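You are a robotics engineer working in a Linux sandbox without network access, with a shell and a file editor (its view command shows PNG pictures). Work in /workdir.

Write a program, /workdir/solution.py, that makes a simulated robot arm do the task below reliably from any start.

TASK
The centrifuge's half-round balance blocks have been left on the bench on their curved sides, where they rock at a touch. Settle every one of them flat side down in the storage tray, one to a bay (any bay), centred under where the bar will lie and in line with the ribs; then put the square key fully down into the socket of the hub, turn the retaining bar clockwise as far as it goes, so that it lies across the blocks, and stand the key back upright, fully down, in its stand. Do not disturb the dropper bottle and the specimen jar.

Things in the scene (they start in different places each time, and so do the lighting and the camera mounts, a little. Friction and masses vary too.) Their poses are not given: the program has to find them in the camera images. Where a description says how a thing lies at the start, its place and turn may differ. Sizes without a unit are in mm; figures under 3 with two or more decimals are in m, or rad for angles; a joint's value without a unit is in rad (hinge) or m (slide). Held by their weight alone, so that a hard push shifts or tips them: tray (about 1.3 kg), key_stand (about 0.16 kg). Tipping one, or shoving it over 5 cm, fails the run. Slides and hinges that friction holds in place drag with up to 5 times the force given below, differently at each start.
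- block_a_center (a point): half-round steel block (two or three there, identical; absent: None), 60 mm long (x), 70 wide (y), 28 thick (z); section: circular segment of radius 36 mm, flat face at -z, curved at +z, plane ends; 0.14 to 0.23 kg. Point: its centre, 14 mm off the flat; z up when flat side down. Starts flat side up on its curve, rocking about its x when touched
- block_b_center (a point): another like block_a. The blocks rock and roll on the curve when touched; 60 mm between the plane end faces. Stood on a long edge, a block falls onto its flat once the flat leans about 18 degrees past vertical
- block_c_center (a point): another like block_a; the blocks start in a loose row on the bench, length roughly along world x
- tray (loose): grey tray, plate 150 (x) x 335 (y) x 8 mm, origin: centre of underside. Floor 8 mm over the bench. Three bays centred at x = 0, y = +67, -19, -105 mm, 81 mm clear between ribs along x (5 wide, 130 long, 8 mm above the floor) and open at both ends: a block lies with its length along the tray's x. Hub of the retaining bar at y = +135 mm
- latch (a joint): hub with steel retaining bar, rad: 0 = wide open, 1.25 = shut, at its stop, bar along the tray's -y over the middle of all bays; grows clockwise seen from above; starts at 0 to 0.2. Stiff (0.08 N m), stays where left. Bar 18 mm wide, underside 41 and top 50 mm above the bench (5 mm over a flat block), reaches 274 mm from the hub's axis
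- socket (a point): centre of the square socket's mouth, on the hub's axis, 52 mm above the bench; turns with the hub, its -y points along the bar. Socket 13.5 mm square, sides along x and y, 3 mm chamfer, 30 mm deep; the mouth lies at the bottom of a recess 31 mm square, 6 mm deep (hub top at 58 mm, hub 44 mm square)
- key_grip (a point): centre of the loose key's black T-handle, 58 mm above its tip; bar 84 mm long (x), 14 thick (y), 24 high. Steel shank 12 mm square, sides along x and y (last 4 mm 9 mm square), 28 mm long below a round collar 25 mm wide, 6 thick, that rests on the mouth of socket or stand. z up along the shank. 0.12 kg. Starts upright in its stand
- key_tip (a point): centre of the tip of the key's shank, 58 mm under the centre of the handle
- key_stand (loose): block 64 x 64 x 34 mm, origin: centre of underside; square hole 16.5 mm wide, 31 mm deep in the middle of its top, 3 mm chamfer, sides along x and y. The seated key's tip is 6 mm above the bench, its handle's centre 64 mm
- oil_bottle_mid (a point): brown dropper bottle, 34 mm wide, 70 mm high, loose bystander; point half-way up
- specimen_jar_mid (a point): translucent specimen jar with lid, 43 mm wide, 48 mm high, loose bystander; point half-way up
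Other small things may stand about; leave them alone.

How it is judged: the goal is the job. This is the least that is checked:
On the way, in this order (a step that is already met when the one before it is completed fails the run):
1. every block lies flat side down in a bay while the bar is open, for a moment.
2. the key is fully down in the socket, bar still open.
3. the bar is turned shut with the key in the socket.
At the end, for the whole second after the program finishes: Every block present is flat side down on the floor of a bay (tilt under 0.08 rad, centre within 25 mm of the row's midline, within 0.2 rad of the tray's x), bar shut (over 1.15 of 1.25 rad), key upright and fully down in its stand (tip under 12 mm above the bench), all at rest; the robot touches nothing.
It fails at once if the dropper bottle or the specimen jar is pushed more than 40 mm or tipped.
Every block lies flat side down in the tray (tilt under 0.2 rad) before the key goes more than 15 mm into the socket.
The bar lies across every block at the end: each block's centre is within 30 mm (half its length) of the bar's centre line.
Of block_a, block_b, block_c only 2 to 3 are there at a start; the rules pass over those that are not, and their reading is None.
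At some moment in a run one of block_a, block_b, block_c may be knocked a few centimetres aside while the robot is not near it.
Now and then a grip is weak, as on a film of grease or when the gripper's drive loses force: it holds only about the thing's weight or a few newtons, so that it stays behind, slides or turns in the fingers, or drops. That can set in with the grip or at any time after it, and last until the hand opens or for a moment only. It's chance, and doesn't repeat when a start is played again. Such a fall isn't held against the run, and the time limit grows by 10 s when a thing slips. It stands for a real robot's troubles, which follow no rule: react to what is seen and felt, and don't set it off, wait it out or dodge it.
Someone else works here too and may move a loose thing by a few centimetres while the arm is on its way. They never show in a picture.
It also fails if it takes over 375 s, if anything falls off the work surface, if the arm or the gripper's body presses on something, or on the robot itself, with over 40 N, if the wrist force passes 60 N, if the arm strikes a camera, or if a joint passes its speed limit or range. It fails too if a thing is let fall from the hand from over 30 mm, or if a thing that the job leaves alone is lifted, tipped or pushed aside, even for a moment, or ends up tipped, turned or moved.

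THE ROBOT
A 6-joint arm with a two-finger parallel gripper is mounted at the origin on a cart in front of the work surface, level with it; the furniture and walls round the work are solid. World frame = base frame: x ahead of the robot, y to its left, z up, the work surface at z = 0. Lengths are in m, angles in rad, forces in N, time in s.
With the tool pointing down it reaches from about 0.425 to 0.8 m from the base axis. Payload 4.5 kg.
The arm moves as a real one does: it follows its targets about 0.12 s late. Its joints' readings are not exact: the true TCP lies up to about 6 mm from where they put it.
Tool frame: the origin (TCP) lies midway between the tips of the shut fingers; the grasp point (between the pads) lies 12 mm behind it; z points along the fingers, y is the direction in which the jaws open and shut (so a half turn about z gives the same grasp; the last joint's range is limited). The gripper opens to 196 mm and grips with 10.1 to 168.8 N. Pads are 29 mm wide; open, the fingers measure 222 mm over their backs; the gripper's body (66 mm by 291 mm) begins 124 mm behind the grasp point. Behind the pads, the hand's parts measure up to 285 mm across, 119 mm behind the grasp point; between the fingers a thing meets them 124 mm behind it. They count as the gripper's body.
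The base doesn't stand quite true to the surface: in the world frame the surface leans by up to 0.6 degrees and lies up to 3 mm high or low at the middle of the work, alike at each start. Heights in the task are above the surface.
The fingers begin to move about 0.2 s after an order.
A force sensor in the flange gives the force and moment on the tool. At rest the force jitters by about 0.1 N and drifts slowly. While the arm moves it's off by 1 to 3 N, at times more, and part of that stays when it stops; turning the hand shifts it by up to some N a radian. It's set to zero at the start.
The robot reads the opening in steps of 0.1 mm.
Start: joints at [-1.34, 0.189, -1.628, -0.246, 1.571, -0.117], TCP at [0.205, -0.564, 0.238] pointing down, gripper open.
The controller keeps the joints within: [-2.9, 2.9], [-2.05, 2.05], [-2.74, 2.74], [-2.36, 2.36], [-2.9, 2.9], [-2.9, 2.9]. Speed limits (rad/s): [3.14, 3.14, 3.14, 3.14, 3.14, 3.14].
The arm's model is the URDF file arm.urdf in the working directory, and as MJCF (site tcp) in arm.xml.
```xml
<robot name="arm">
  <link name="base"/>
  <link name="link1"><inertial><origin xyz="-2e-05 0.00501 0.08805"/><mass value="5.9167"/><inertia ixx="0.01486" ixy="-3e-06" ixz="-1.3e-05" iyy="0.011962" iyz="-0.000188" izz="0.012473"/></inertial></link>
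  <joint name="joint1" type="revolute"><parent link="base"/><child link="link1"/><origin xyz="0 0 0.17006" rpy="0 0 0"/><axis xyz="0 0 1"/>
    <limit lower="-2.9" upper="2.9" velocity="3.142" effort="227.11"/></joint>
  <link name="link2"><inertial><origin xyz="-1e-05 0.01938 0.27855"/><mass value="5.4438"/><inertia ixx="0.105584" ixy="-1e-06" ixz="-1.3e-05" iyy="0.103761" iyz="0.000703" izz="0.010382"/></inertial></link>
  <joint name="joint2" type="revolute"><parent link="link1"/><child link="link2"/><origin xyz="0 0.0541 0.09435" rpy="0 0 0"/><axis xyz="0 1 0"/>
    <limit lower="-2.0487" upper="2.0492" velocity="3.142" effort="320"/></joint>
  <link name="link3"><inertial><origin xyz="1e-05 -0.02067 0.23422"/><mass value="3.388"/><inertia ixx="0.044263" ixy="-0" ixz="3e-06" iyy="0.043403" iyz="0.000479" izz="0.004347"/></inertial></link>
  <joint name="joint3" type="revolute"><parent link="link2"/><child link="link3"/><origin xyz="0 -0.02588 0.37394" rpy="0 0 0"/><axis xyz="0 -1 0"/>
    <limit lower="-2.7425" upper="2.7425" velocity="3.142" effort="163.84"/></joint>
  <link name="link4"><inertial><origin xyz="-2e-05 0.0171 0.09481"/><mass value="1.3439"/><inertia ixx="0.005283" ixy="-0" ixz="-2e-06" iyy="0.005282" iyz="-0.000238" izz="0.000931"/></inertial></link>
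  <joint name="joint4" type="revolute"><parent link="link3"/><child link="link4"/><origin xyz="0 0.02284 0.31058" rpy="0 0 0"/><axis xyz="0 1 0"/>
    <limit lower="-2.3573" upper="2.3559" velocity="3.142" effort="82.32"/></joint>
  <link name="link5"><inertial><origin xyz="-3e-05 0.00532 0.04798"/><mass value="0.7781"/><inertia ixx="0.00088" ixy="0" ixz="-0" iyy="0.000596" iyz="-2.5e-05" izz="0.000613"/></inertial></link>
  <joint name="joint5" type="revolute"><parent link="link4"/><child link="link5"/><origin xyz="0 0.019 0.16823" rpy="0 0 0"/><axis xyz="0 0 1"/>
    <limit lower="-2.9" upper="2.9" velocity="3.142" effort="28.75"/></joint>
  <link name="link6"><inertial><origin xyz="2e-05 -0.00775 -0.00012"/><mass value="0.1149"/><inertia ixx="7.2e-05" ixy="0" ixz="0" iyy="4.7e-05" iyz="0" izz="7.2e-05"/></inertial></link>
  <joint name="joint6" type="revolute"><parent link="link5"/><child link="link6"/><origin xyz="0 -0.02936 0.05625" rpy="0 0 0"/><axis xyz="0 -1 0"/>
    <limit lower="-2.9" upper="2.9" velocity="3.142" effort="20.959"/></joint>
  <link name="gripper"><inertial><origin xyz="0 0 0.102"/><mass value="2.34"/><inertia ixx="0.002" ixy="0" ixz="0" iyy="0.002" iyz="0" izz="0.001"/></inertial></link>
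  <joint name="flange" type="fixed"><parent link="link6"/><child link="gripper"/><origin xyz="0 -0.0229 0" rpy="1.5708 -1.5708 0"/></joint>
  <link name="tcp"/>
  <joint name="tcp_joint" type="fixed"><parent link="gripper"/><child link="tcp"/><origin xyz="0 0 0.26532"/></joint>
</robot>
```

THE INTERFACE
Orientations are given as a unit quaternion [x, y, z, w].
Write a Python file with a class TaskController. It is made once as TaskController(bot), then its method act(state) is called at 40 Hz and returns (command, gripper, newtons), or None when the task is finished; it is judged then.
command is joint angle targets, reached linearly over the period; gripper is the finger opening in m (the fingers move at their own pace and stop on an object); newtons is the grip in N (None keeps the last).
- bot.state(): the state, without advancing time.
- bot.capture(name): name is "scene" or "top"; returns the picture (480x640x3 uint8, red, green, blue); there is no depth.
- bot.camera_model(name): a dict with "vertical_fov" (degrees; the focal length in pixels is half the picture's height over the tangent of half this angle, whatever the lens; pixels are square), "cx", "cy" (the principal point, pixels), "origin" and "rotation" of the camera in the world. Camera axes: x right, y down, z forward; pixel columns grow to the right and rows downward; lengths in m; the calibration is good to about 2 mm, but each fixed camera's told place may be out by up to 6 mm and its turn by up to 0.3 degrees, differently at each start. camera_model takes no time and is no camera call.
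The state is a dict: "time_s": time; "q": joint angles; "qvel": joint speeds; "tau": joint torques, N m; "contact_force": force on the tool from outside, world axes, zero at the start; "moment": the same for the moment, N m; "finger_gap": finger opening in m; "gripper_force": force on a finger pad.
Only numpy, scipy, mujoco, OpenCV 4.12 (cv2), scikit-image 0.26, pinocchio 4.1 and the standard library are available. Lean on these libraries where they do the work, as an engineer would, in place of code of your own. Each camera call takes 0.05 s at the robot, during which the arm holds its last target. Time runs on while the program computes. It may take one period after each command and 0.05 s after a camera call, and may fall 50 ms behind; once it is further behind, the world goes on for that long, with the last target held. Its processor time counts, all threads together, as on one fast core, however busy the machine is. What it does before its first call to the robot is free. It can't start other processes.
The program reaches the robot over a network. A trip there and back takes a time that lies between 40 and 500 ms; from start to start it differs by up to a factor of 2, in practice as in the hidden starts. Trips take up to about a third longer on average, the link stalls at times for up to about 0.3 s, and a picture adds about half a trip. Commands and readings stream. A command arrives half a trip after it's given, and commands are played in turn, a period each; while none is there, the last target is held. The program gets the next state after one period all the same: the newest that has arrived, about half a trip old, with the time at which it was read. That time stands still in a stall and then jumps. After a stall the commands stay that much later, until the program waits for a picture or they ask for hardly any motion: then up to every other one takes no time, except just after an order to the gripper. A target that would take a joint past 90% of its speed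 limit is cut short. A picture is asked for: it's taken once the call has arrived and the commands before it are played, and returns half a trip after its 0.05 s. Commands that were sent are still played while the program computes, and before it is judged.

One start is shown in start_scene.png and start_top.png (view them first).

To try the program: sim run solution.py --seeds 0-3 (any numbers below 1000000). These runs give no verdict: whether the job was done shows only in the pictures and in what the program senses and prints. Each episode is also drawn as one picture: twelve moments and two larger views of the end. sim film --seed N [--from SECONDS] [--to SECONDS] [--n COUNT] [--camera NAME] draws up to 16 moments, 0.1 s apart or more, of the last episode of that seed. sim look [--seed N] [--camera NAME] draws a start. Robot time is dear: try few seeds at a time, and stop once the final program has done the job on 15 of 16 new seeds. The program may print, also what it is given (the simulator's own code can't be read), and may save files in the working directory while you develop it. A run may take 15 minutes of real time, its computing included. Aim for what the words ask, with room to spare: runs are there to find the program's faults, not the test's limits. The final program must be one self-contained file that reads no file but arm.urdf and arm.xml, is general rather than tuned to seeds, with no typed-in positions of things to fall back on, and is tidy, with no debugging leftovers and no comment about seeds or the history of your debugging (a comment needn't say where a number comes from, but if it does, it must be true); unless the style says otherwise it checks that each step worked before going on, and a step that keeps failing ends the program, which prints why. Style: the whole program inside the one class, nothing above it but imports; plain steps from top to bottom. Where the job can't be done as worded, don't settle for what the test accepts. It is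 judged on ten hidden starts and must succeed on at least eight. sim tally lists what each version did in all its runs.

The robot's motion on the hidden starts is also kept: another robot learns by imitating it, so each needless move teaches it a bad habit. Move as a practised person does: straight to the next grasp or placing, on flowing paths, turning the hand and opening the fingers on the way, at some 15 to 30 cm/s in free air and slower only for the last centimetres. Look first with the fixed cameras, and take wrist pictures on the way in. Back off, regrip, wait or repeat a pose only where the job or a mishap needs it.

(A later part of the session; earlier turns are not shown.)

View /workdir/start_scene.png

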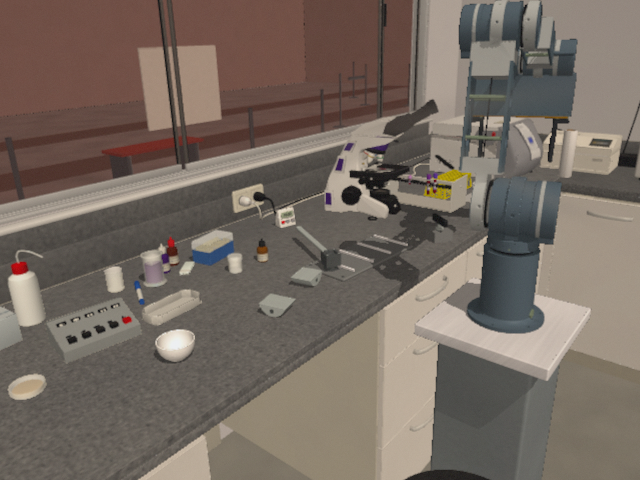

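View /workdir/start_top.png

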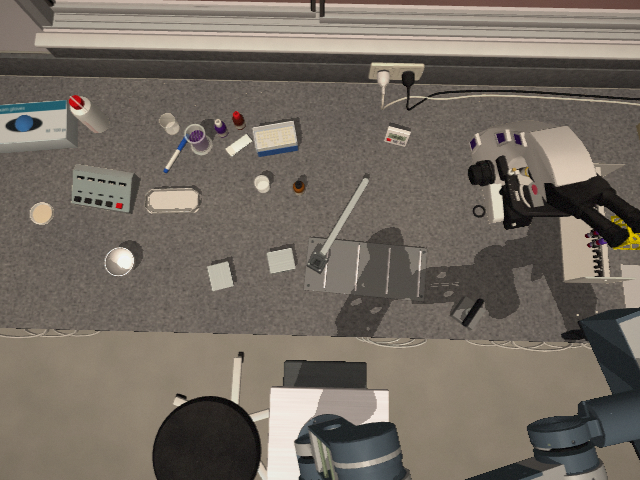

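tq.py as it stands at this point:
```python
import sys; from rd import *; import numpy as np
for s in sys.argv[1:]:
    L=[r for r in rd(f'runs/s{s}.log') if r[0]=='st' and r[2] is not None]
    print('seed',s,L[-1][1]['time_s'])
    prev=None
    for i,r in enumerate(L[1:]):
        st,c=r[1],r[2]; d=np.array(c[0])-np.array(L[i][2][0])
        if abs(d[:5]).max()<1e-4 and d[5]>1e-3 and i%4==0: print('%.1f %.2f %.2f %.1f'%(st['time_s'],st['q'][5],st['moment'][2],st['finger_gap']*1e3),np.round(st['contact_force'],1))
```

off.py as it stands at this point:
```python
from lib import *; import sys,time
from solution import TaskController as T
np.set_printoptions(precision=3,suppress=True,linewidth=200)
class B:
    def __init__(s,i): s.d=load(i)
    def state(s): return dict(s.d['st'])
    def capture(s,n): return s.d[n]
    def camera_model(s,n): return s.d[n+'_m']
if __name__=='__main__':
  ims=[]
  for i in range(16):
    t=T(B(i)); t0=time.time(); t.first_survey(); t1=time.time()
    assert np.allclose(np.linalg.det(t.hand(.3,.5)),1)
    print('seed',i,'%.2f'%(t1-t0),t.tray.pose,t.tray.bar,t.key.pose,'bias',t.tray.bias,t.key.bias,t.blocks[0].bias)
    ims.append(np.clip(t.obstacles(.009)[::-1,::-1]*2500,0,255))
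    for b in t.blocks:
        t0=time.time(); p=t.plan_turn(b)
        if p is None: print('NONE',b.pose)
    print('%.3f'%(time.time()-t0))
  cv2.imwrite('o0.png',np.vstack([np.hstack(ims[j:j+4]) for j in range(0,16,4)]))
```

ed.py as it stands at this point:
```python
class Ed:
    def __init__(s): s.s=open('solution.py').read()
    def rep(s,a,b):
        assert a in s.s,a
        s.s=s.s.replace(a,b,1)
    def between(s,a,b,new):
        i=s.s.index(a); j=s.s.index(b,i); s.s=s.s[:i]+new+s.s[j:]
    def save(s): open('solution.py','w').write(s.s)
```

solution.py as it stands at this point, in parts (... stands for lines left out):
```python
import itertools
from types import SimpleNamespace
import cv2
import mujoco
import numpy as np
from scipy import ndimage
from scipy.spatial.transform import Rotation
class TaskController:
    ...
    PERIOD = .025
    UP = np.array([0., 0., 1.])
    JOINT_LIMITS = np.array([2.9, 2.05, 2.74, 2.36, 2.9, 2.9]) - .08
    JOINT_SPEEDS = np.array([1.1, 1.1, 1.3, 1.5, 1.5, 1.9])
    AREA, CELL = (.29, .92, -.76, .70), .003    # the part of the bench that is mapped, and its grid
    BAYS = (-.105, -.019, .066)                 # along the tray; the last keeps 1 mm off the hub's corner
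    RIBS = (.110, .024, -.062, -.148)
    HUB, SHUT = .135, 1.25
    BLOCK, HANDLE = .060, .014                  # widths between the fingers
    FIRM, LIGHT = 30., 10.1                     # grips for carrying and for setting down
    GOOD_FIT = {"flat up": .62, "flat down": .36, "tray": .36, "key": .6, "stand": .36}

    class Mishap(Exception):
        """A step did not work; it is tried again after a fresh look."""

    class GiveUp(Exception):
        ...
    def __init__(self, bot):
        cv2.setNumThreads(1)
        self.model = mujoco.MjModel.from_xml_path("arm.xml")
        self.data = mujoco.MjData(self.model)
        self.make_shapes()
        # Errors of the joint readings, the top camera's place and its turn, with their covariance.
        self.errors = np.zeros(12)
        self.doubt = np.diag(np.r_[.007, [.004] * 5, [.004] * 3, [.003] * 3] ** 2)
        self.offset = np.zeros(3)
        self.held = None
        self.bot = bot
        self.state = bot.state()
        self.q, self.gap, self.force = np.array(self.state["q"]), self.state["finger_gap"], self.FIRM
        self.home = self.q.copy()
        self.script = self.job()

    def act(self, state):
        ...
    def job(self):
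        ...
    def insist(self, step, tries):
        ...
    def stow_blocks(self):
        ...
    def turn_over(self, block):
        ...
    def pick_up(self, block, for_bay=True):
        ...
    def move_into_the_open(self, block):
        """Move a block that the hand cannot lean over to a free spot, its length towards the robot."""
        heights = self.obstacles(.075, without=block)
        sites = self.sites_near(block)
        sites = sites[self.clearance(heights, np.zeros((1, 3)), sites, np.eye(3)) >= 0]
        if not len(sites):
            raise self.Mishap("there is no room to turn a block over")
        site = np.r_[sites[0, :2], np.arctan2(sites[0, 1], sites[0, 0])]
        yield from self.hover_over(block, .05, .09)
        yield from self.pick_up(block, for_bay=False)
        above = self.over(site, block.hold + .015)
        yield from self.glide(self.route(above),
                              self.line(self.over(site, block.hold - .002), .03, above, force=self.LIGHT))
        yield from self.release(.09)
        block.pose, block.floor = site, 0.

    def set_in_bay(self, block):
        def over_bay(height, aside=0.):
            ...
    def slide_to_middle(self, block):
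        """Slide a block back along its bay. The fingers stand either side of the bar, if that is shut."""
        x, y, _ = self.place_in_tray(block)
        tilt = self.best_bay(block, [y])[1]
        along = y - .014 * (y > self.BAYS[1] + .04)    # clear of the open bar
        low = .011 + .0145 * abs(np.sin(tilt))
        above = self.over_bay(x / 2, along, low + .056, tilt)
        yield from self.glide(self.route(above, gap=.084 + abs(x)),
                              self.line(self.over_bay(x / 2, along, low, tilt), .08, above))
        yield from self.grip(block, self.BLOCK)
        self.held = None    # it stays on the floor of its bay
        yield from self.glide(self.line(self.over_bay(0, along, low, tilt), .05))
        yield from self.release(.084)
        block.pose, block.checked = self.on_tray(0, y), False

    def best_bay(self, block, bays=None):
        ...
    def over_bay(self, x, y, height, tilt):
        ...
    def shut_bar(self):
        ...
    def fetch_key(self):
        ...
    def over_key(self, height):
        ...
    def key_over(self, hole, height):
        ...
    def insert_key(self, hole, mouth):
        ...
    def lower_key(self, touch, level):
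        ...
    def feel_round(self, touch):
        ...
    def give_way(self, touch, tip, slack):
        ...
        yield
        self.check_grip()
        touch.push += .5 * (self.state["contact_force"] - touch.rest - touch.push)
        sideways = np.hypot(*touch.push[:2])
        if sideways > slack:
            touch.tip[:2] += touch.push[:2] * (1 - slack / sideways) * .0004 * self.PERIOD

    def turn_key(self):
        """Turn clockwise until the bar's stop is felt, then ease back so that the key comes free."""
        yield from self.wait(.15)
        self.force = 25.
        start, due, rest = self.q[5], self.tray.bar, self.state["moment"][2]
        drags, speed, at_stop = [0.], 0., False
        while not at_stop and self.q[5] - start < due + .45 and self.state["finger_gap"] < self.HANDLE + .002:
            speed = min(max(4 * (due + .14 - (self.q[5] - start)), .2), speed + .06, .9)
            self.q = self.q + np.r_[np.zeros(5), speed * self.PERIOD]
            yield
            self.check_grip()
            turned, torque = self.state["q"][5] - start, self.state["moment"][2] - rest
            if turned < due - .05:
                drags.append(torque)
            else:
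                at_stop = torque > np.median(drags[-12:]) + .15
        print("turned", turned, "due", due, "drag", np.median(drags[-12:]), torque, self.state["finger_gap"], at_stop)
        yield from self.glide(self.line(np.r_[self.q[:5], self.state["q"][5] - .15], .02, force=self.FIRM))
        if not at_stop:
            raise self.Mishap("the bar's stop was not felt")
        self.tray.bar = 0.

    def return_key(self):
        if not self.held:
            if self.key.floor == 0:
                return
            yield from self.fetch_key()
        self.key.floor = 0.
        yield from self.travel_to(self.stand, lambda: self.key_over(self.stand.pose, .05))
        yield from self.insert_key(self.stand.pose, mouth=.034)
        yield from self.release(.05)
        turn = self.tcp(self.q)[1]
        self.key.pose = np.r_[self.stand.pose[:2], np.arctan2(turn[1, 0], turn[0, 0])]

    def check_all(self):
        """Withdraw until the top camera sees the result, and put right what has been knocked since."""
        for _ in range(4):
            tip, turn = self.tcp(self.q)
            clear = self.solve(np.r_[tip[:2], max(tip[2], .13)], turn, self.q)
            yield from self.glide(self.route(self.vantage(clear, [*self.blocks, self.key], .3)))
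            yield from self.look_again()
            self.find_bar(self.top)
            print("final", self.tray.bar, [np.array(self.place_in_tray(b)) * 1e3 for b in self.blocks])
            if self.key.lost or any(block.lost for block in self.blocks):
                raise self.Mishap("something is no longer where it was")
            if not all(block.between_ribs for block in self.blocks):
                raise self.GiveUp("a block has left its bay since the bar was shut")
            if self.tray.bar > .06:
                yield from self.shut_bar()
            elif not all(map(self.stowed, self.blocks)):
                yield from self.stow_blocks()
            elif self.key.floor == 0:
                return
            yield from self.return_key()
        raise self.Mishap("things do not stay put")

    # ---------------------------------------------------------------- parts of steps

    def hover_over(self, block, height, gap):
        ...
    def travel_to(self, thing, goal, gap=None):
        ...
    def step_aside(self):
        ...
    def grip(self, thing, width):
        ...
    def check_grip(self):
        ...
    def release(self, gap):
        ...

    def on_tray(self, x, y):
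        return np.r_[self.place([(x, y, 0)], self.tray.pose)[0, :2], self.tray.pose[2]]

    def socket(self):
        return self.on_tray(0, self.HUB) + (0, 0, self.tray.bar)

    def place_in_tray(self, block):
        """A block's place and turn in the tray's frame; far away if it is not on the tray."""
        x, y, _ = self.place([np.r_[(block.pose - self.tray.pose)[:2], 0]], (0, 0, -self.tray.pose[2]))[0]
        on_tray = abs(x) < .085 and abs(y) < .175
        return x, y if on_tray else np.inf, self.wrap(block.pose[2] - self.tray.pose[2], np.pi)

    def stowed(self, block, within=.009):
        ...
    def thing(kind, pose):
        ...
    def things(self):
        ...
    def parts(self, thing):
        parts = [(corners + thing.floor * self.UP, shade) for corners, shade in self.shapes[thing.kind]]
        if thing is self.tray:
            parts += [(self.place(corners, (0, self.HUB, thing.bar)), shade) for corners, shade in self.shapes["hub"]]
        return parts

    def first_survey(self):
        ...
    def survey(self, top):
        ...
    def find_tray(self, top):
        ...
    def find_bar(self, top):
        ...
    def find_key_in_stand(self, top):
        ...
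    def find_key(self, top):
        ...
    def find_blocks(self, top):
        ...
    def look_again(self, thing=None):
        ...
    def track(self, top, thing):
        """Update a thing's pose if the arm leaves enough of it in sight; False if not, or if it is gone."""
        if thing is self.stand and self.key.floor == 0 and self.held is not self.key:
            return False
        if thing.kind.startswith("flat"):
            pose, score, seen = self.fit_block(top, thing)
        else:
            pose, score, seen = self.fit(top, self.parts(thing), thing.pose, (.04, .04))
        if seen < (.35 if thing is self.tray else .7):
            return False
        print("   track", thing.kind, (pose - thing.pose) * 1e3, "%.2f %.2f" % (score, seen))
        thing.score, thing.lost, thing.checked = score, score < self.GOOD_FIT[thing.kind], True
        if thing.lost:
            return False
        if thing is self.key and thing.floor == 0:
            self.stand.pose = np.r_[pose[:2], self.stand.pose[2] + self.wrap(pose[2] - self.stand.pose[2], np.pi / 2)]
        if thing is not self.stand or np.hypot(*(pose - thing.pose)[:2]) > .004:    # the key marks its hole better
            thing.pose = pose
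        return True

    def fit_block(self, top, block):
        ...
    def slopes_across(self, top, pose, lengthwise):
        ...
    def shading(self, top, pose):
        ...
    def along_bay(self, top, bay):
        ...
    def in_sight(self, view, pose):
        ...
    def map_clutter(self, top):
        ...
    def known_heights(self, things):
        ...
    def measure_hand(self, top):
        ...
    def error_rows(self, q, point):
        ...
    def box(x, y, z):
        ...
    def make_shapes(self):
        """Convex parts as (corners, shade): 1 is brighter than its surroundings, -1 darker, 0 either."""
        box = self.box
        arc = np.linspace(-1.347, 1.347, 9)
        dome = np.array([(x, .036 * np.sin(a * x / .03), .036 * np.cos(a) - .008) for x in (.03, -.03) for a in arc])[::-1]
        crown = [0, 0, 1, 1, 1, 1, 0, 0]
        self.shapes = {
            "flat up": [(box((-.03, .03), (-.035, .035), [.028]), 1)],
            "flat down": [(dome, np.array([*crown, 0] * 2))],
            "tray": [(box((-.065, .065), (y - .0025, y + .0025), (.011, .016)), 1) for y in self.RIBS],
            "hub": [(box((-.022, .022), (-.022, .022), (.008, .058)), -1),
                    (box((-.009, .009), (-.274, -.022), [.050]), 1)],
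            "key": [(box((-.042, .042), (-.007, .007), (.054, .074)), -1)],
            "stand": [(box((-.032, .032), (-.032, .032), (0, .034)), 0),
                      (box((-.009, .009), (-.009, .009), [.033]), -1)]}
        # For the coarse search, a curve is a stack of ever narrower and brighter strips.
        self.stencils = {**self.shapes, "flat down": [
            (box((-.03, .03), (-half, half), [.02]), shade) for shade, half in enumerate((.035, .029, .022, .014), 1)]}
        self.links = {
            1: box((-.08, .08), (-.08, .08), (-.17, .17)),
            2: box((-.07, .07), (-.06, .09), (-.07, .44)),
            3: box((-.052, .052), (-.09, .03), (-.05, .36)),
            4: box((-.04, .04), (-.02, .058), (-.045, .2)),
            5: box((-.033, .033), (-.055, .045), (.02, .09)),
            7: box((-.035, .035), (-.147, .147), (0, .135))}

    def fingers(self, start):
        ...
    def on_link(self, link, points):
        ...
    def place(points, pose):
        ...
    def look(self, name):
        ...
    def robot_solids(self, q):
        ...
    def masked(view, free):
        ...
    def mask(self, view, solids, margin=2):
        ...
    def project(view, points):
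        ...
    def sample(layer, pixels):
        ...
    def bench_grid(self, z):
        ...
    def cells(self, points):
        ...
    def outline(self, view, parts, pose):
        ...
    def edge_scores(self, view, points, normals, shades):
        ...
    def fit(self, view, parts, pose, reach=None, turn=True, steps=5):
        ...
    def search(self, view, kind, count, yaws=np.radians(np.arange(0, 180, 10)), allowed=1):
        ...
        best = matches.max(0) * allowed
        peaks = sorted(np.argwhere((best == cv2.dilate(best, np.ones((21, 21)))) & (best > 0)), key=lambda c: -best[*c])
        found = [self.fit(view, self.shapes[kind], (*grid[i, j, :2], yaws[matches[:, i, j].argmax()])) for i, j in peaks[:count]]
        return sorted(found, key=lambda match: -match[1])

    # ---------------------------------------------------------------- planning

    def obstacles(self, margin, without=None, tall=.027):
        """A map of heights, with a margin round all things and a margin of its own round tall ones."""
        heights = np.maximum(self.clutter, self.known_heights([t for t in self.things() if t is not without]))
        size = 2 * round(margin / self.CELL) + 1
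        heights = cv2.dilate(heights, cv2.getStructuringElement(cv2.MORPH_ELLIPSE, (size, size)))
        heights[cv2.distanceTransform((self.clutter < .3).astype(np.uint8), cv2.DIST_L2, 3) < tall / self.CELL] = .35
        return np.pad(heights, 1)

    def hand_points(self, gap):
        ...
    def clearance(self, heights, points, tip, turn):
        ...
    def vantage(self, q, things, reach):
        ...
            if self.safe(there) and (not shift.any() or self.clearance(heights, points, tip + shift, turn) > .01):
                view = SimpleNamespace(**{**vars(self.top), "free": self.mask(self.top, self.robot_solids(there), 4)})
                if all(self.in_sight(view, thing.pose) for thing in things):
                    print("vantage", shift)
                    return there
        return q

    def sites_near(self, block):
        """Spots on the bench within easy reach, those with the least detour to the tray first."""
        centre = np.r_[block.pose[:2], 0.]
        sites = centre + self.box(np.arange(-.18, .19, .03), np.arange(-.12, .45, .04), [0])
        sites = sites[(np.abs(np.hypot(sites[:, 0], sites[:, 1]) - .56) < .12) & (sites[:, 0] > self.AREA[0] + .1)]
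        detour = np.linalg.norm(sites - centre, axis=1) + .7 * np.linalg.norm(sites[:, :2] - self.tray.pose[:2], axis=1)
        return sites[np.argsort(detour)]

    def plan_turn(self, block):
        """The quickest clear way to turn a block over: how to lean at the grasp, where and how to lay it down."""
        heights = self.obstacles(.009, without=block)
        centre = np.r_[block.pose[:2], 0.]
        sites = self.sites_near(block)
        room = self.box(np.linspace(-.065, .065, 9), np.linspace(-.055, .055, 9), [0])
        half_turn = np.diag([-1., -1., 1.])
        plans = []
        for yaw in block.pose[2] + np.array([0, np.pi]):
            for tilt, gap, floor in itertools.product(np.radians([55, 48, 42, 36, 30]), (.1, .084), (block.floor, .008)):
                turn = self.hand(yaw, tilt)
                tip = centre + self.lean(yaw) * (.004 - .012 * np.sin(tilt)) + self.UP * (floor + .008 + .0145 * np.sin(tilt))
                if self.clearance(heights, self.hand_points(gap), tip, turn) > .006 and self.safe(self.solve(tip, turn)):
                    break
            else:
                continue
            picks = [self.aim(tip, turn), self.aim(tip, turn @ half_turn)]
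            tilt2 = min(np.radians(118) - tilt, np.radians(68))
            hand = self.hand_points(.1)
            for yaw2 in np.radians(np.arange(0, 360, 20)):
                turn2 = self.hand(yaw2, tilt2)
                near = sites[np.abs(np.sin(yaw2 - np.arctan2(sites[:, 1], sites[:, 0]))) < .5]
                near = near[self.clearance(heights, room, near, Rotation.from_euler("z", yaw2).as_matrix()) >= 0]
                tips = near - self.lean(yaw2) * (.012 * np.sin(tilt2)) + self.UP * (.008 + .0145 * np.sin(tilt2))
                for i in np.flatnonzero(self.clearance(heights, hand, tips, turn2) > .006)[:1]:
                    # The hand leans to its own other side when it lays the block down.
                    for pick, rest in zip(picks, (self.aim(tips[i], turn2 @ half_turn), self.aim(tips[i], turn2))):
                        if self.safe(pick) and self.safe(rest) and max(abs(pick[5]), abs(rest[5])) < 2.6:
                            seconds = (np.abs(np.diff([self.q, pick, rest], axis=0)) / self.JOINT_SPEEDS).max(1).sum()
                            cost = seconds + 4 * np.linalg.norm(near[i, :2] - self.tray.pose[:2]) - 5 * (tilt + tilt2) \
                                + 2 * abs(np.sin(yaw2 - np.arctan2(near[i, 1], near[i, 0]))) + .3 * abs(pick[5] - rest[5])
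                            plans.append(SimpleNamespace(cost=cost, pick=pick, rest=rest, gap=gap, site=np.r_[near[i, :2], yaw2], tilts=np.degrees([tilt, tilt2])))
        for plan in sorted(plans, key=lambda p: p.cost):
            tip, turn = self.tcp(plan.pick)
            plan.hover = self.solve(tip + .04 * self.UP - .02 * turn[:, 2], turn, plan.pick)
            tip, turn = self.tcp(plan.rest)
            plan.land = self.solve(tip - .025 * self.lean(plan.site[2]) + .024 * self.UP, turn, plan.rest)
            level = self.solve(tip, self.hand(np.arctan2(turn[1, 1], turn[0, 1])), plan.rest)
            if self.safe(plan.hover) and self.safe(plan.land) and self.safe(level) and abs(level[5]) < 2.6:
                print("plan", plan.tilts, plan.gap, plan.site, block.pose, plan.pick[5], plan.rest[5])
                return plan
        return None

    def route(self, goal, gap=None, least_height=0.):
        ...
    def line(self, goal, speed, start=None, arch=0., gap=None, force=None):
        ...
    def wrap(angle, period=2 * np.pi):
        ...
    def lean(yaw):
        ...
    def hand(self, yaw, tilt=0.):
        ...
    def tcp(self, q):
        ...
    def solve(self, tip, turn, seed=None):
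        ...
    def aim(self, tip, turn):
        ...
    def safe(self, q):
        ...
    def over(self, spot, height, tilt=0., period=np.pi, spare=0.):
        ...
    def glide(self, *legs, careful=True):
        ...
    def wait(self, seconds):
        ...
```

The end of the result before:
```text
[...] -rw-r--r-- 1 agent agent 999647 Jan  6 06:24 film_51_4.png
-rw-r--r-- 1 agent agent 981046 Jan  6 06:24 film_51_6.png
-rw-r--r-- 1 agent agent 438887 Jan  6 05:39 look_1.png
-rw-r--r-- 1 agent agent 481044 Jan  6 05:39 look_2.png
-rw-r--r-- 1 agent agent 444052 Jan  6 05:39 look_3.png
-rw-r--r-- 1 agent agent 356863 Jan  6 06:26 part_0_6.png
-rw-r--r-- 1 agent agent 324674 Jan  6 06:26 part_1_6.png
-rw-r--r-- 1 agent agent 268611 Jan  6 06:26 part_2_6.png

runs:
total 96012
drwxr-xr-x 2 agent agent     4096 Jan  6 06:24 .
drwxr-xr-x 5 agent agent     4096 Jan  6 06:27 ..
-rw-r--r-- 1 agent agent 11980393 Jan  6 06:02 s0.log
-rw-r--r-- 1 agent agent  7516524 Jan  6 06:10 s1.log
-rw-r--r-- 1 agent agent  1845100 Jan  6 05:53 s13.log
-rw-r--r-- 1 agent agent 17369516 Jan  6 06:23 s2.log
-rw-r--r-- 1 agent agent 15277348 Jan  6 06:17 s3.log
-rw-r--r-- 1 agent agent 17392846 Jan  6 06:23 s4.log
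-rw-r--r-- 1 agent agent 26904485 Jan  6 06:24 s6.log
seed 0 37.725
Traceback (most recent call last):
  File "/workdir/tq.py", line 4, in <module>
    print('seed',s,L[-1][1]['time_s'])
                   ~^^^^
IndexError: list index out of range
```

```bash
cd /workdir && python3 tq.py 4 2 3
```

```text
seed 4 68.675
57.3 0.42 -0.03 13.9 [-5.6 -3.  19.8]
57.4 0.42 -0.02 13.9 [-1.7 -4.4 15.6]
57.5 0.42 -0.01 13.9 [ 4.5 -2.2  2.2]
57.6 0.42 0.02 13.9 [ 5.  -3.1 -0.3]
57.7 0.44 0.03 13.9 [ 4.5 -3.1 -0.6]
57.8 0.47 0.05 13.9 [ 5.2 -4.  -2. ]
57.9 0.51 0.04 13.9 [ 5.1 -5.2 -0.9]
58.0 0.58 0.06 13.9 [ 3.7 -5.5 -0.5]
58.1 0.66 0.42 13.9 [ 2.5 -5.3 -1.6]
58.2 0.77 0.45 13.9 [ 1.7 -4.7 -1.1]
58.3 0.86 0.43 13.9 [ 2.5 -4.8 -1. ]
58.4 0.94 0.41 13.9 [ 1.1 -5.  -0.2]
58.5 1.04 0.42 13.9 [-0.1 -4.   0.8]
58.6 1.14 0.43 13.9 [-0.6 -3.8  0.8]
58.7 1.21 0.42 13.9 [ 0.7 -2.1  1.1]
58.8 1.29 0.43 13.9 [-1.3 -2.4  1.4]
58.9 1.39 0.41 13.9 [-1.6 -1.2  1.2]
59.0 1.48 0.41 13.9 [-0.4 -1.3  0.8]
59.1 1.55 0.39 13.9 [-0.9 -1.   1.7]
59.2 1.60 0.40 13.9 [-1.7 -1.2  1.2]
59.3 1.62 0.39 13.9 [-1.5 -0.7  0.9]
59.4 1.65 0.40 13.9 [-0.8 -0.5 -1.5]
59.5 1.67 0.37 13.9 [ 0.3 -1.  -3.1]
59.6 1.69 0.39 13.9 [ 0.5 -1.9 -4.2]
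59.7 1.71 0.39 13.9 [ 1.  -0.7 -6. ]
59.8 1.73 0.39 13.9 [ 0.9 -1.3 -7.4]
59.9 1.75 0.40 13.9 [ 0.8 -0.5 -9.1]
60.0 1.77 0.38 13.9 [ 1.2  0.2 -9.9]
60.1 1.79 0.39 13.9 [  1.1   0.8 -11. ]
60.2 1.81 0.38 13.9 [  0.5   1.3 -11.6]
60.3 1.83 0.48 13.9 [  0.7   1.7 -11.2]
60.4 1.85 0.55 13.9 [  1.    2.1 -11.5]
seed 2 70.1667
52.3 0.19 -0.02 13.9 [-5.7  2.7 19.5]
52.4 0.19 -0.01 13.9 [1.5 0.6 6.2]
52.5 0.19 -0.02 13.9 [ 2.7 -0.3  1.6]
52.6 0.20 -0.02 13.9 [ 3.5 -1.2 -0.1]
52.7 0.21 0.01 13.9 [ 2.5 -1.6 -1.5]
52.8 0.25 0.01 13.9 [ 2.6 -1.9 -2. ]
52.9 0.29 0.02 13.9 [ 2.4 -2.3 -1.5]
53.0 0.38 0.14 13.9 [ 5.  -0.4 -1.4]
53.1 0.46 0.42 13.9 [ 6.2 -0.8 -3.4]
53.2 0.55 0.42 13.9 [ 4.7 -0.  -1.8]
53.3 0.64 0.41 13.9 [ 4.1 -0.8 -2.4]
53.4 0.73 0.42 13.9 [ 5.  -0.4 -2.1]
53.5 0.82 0.42 13.9 [ 4.8 -0.5 -2.7]
53.6 0.90 0.44 13.9 [ 4.5  0.4 -2.1]
53.7 0.98 0.42 13.9 [ 4.9  0.7 -1.1]
53.8 1.07 0.43 13.9 [ 5.9  0.4 -2.6]
53.9 1.15 0.45 13.9 [ 5.1 -0.6 -1.9]
54.0 1.25 0.42 13.9 [ 3.8 -1.2 -1.5]
54.1 1.31 0.42 13.9 [ 4.  -0.6 -1.3]
54.2 1.37 0.39 13.9 [ 3.5 -0.6 -1.8]
54.3 1.40 0.40 13.9 [ 3.9 -1.2 -2.6]
54.4 1.42 0.41 13.9 [ 3.3 -1.7 -3.5]
54.5 1.44 0.39 13.9 [ 3.5 -1.5 -4.5]
54.6 1.46 0.41 13.9 [ 2.5 -1.1 -4.9]
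54.7 1.48 0.42 13.9 [ 2.7  0.4 -5.8]
54.8 1.50 0.41 13.9 [ 1.7 -0.3 -7. ]
54.9 1.52 0.41 13.9 [ 2.1  0.1 -7.1]
55.0 1.54 0.40 13.9 [ 1.3 -0.1 -7.8]
55.1 1.56 0.39 13.9 [ 1.2 -0.4 -9.1]
55.2 1.58 0.51 13.9 [ 0.8 -0.2 -8.8]
55.3 1.60 0.57 13.9 [ 1.4  0.7 -9.4]
seed 3 59.0667
46.1 -1.34 -0.07 13.9 [-15.2  -1.2  28. ]
46.1 -1.34 -0.06 13.9 [-8.5 -1.6 19.9]
46.2 -1.34 0.01 13.9 [-1.7 -1.2  5.5]
46.4 -1.34 -0.01 13.9 [ 0.8 -1.8 -0.1]
46.5 -1.34 0.00 13.9 [ 0.4 -2.9 -1.1]
46.5 -1.31 0.02 13.9 [ 0.4 -3.  -2.3]
46.6 -1.27 0.04 13.9 [ 0.3 -3.  -1.2]
46.7 -1.18 0.03 13.9 [-0.2 -2.1 -1.2]
46.9 -1.07 0.18 13.9 [-0.  -2.8 -0.3]
47.0 -0.98 0.18 13.9 [-1.1 -2.7  0.4]
47.1 -0.88 0.17 13.9 [-1.2 -3.1  0.1]
47.2 -0.80 0.19 13.9 [-1.5 -2.3  0.4]
47.2 -0.72 0.19 13.9 [-3.  -2.   2.2]
47.4 -0.63 0.18 13.9 [-3.3 -0.9  1.8]
47.5 -0.53 0.18 13.9 [-4.1 -0.4  2.6]
47.5 -0.45 0.18 13.9 [-4.1  0.2  1.6]
47.6 -0.36 0.18 13.9 [-5.3 -0.8  2.9]
47.7 -0.28 0.19 13.9 [-5.3  1.   3.8]
47.9 -0.18 0.16 13.9 [-5.6  1.2  4.2]
48.0 -0.13 0.14 13.9 [-5.1  1.3  3.7]
48.1 -0.09 0.14 13.9 [-6.   1.   3.6]
48.1 -0.07 0.14 13.9 [-4.8  1.3  2.1]
48.3 -0.05 0.14 13.9 [-4.2  1.5  0.7]
48.4 -0.04 0.15 13.9 [-3.7  2.2 -1.4]
48.5 -0.02 0.13 13.9 [-3.4  2.4 -2. ]
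48.6 -0.01 0.15 13.9 [-2.7  2.3 -4.3]
48.6 0.01 0.14 13.9 [-3.1  1.7 -5. ]
48.8 0.02 0.14 13.9 [-2.5  1.8 -6.1]
48.8 0.04 0.15 13.9 [-1.6  1.9 -6.9]
48.9 0.05 0.15 13.9 [-1.7  2.1 -7.9]
49.0 0.07 0.14 13.9 [-0.8  2.8 -9. ]
49.2 0.08 0.13 13.9 [-0.7  2.6 -8.9]
49.2 0.10 0.13 13.9 [-0.8  2.5 -8. ]
49.4 0.11 0.15 13.9 [-1.7  3.4 -8.6]
49.5 0.13 0.22 13.9 [-0.6  3.3 -7.8]
49.6 0.14 0.28 13.9 [-0.3  3.  -8.4]
```

```bash
cd /workdir && cat > t4.py <<'E'
from off import *
ims=[]
for i in range(16):
    t=T(B(i)); t.first_survey()
    hub=t.socket()[:2]; R_=.0015
    im=ortho(t.bot.d['top'],t.bot.d['top_m'],.02,.35,.95,-.55,.15,R_)
    px=lambda p:(int((.15-p[1])/R_),int((.95-p[0])/R_))
    g=t.bench_grid(0)
    for p in g[t.clutter>0]: cv2.circle(im,px(p),0,(0,255,255))
    a=t.tray.pose[2]+np.linspace(0,t.tray.bar,100)
    for x in a: cv2.circle(im,px(hub+.274*np.array([np.sin(x),-np.cos(x)])),0,(255,0,0))
    d=g[t.clutter>0][:,:2]-hub; r=np.hypot(*d.T); an=np.arctan2(d[:,0],-d[:,1])-t.tray.pose[2]
    m=(an>-.04)&(an<t.tray.bar+.04)
    k=r[m].argmin(); print(i,'nearest %.3f at %.2f of %.2f'%(r[m][k],an[m][k],t.tray.bar),d[m][k]+hub)
    cv2.putText(im,str(i),(4,14),0,.5,(255,255,0)); ims.append(im)
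cv2.imwrite('o0.png',np.vstack([np.hstack(ims[j:j+4]) for j in range(0,16,4)])[...,::-1])
E
python3 t4.py | grep -v -E "track|plan"
```

View /workdir/o0.png

```text
0 nearest 0.255 at 0.91 of 1.08 [ 0.854 -0.154]
1 nearest 0.297 at 0.68 of 1.19 [ 0.842 -0.148]
2 nearest 0.297 at 0.83 of 1.13 [ 0.734 -0.391]
3 nearest 0.315 at 0.97 of 1.24 [ 0.848 -0.16 ]
4 nearest 0.349 at 0.45 of 1.12 [ 0.731 -0.385]
5 nearest 0.288 at 1.15 of 1.24 [ 0.875 -0.175]
6 nearest 0.245 at 0.83 of 1.06 [ 0.854 -0.154]
7 nearest 0.294 at 1.22 of 1.19 [ 0.887 -0.16 ]
8 nearest 0.388 at 0.54 of 1.08 [ 0.725 -0.397]
9 nearest 0.218 at 0.91 of 1.11 [ 0.854 -0.154]
10 nearest 0.336 at 0.44 of 1.15 [ 0.737 -0.385]
11 nearest 0.302 at 0.55 of 1.22 [ 0.614 -0.451]
12 nearest 0.315 at 1.03 of 1.18 [ 0.848 -0.151]
13 nearest 0.285 at 1.16 of 1.24 [ 0.881 -0.172]
14 nearest 0.337 at 0.28 of 1.13 [ 0.614 -0.445]
15 nearest 0.294 at 1.16 of 1.13 [ 0.878 -0.196]
```

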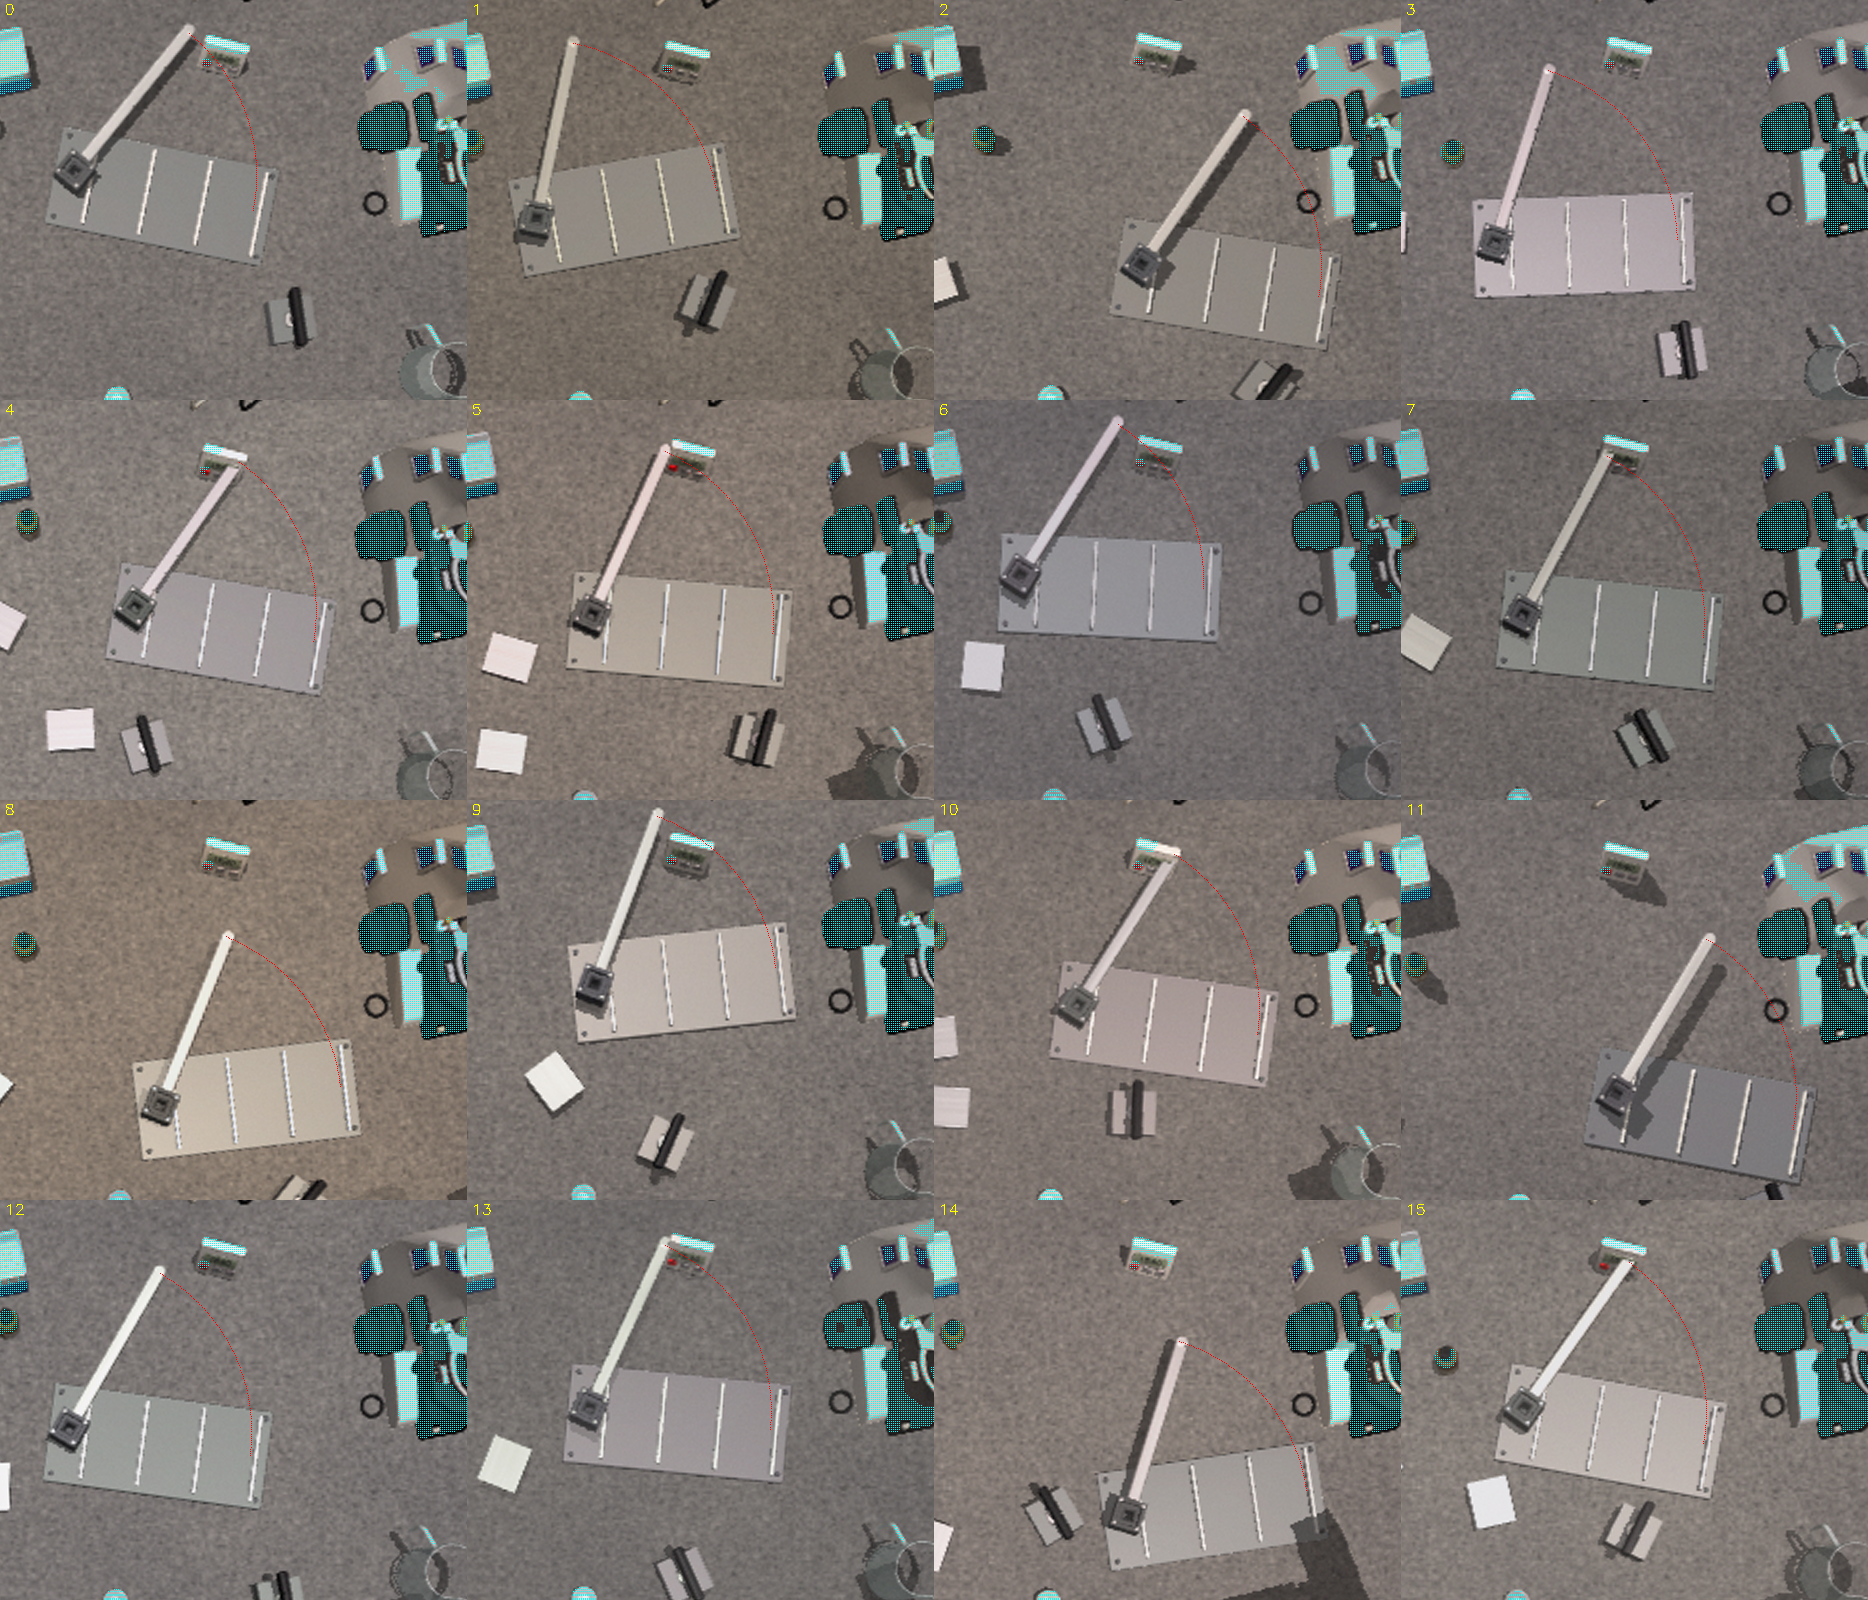

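```bash
cd /workdir && cat > p1.py <<'E'
from ed import *
e=Ed()
e.between("    def turn_key(self):","    def return_key(self):",'''    def turn_key(self):
        """Turn the bar clockwise to its stop, past anything that stands in the way of its tip."""
        yield from self.wait(.15)
        due = self.tray.bar
        for _ in range(4):
            due -= yield from self.make_way()
            turned, felt = yield from self.swing_bar(due)
            if not felt:
                raise self.Mishap("the bar's stop was not felt")
            if turned > due:
                self.tray.bar = 0.
                return
            due -= turned - .15
            self.tray.bar = due + .2
            self.snags.append(self.place([(0, -self.BAR + .014, 0)], self.socket() - (0, 0, .05))[0])
            print("The bar has met something on its way.")
        raise self.GiveUp("the bar's way stays blocked")

    def make_way(self):
        """If the bar cannot pass something, draw the tray a little aside by the key; returns the tray's turn."""
        pose = self.plan_way()
        shift = self.place([(0, self.HUB, 0)], pose)[0] - self.place([(0, self.HUB, 0)], self.tray.pose)[0]
        if not shift.any():
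            return 0.
        print(f"Something stands in the bar's way: drawing the hub aside by {1000 * np.linalg.norm(shift):.0f} mm.")
        tip, turn = self.tcp(self.q)
        beyond = self.solve(tip + shift * (1 + .003 / np.linalg.norm(shift)), turn, self.q)    # the key has play
        yield from self.glide(self.line(beyond, .05, force=2 * self.FIRM),
                              self.line(self.solve(tip + shift, turn, beyond), .015, beyond))
        swing = pose[2] - self.tray.pose[2]
        self.move_tray(pose)
        return swing

    def swing_bar(self, due):
        """Turn until the bar is stopped, then ease back; returns the hand's turn and whether a stop was felt."""
        self.force = 25.
        start, rest = self.q[5], self.state["moment"][2]
        full_speed = .9 if self.room_to_swing(self.tray.pose, self.tray.bar + .1) > .03 else .35
        drags, speed, felt = [0.], 0., False
        while not felt and self.q[5] - start < due + .5:
            speed = min(max(4 * (due + .14 - (self.q[5] - start)), .2), speed + .06, full_speed)
            self.q = self.q + np.r_[np.zeros(5), speed * self.PERIOD]
            yield
            self.check_grip()
            turned, torque = self.state["q"][5] - start, self.state["moment"][2] - rest
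            if turned < due - .05:
                drags.append(torque)
            felt = torque > (.62 if turned < due - .05 else np.median(drags[-12:]) + .15)
        print("turned", turned, "due", due, "drag", np.median(drags[-12:]), torque, self.state["finger_gap"], felt)
        yield from self.glide(self.line(np.r_[self.q[:5], start + turned - .15], .02, force=self.FIRM))
        return turned, felt

''')
e.rep("    HUB, SHUT = .135, 1.25\n","    HUB, BAR, SHUT = .135, .274, 1.25\n")
e.rep("        self.held = None\n        self.bot","        self.held = None\n        self.snags = []    # points where the bar was stopped short\n        self.bot")
e.rep("(-.274, -.022)","(-self.BAR, -.022)")
e.rep("    def place_in_tray(self, block):",'''    def move_tray(self, pose):
        """Take a new pose for the tray, and for the blocks that lie on it."""
        places = [(block, self.place_in_tray(block)) for block in self.blocks if block.floor and block is not self.held]
        self.tray.pose = pose
        for block, (x, y, yaw) in places:
            if np.isfinite(y):
                block.pose = self.on_tray(x, y) + (0, 0, yaw)

    def place_in_tray(self, block):''')
e.rep('''        if thing is not self.stand or np.hypot(*(pose - thing.pose)[:2]) > .004:''','''        if thing is self.tray:
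            self.move_tray(pose)
        elif thing is not self.stand or np.hypot(*(pose - thing.pose)[:2]) > .004:''')
e.rep("def obstacles(self, margin, without=None, tall=.027):","def obstacles(self, margin, without=(), tall=.027):")
e.rep("        heights = np.maximum(self.clutter, self.known_heights([t for t in self.things() if t is not without]))\n",
"        things = [thing for thing in self.things() if all(thing is not other for other in without)]\n        heights = np.maximum(self.clutter, self.known_heights(things))\n")
e.s=e.s.replace("without=block","without=[block]")
e.rep("    def sites_near(self, block):",'''    def room_to_swing(self, pose, bar):
        """By how much the bar's tip misses the nearest thing on its way to shut, with the tray at `pose`."""
        points = np.vstack([self.bench_grid(0.)[self.clutter > 0], *self.snags]) - self.place([(0, self.HUB, 0)], pose)
        x, y, _ = self.place(points, (0, 0, -pose[2])).T
        on_the_way = np.abs(np.arctan2(x, -y) - bar / 2) < bar / 2 + .04
        return np.hypot(x, y)[on_the_way].min(initial=1.) - self.BAR

    def plan_way(self):
        """The tray's pose after the least pull on the hub that lets the bar pass; its far end trails behind."""
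        tray, heights = self.tray, self.obstacles(.009, without=[self.tray, *self.blocks])
        plate = self.box(np.linspace(-.075, .075, 9), np.linspace(-.1675, .1675, 18), [.009])
        options = [(self.room_to_swing(tray.pose, tray.bar), tray.pose)]
        for x, y, _ in sorted(self.box(np.arange(-14, 1) * .005, np.arange(-2, 5) * .005, [0]), key=np.linalg.norm)[1:]:
            if options[-1][0] > .003:
                break
            hub = self.on_tray(x, self.HUB + y) - (0, 0, x / .28)
            pose = np.r_[self.place([(0, -self.HUB, 0)], hub)[0, :2], hub[2]]
            if np.hypot(*(pose - tray.pose)[:2]) < .04 and \\
                    self.clearance(heights, self.place(plate, pose), np.zeros(3), np.eye(3)) >= 0:
                options.append((self.room_to_swing(pose, tray.bar), pose))
        return max(options, key=lambda option: option[0])[1]

    def sites_near(self, block):''')
e.save()
E
python3 p1.py; cat > t5.py <<'E'
from off import *
for i in range(16):
    t=T(B(i)); t.first_survey(); t0=time.time(); p=t.plan_way()
    print(i,'%.3f'%t.room_to_swing(t.tray.pose,t.tray.bar+.1),p-t.tray.pose,'%.3f %.2fs'%(t.room_to_swing(p,t.tray.bar),time.time()-t0))
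E
python3 t5.py
```

```text
0 -0.019 [-0.008  0.012  0.071] 0.003 0.04s
1 0.023 [0. 0. 0.] 0.023 0.01s
2 0.023 [0. 0. 0.] 0.023 0.00s
3 0.041 [0. 0. 0.] 0.041 0.01s
4 -0.032 [0. 0. 0.] 0.075 0.01s
5 0.014 [0. 0. 0.] 0.014 0.01s
6 -0.029 [-0.012  0.021  0.089] 0.003 0.05s
7 0.019 [0. 0. 0.] 0.020 0.00s
8 0.114 [0. 0. 0.] 0.114 0.01s
9 -0.056 [-0.034  0.019  0.214] 0.004 0.10s
10 -0.042 [0. 0. 0.] 0.062 0.01s
11 0.028 [0. 0. 0.] 0.028 0.01s
12 0.041 [0. 0. 0.] 0.041 0.01s
13 0.011 [0. 0. 0.] 0.011 0.01s
14 0.063 [0. 0. 0.] 0.063 0.01s
15 0.006 [0. 0. 0.] 0.020 0.01s
```

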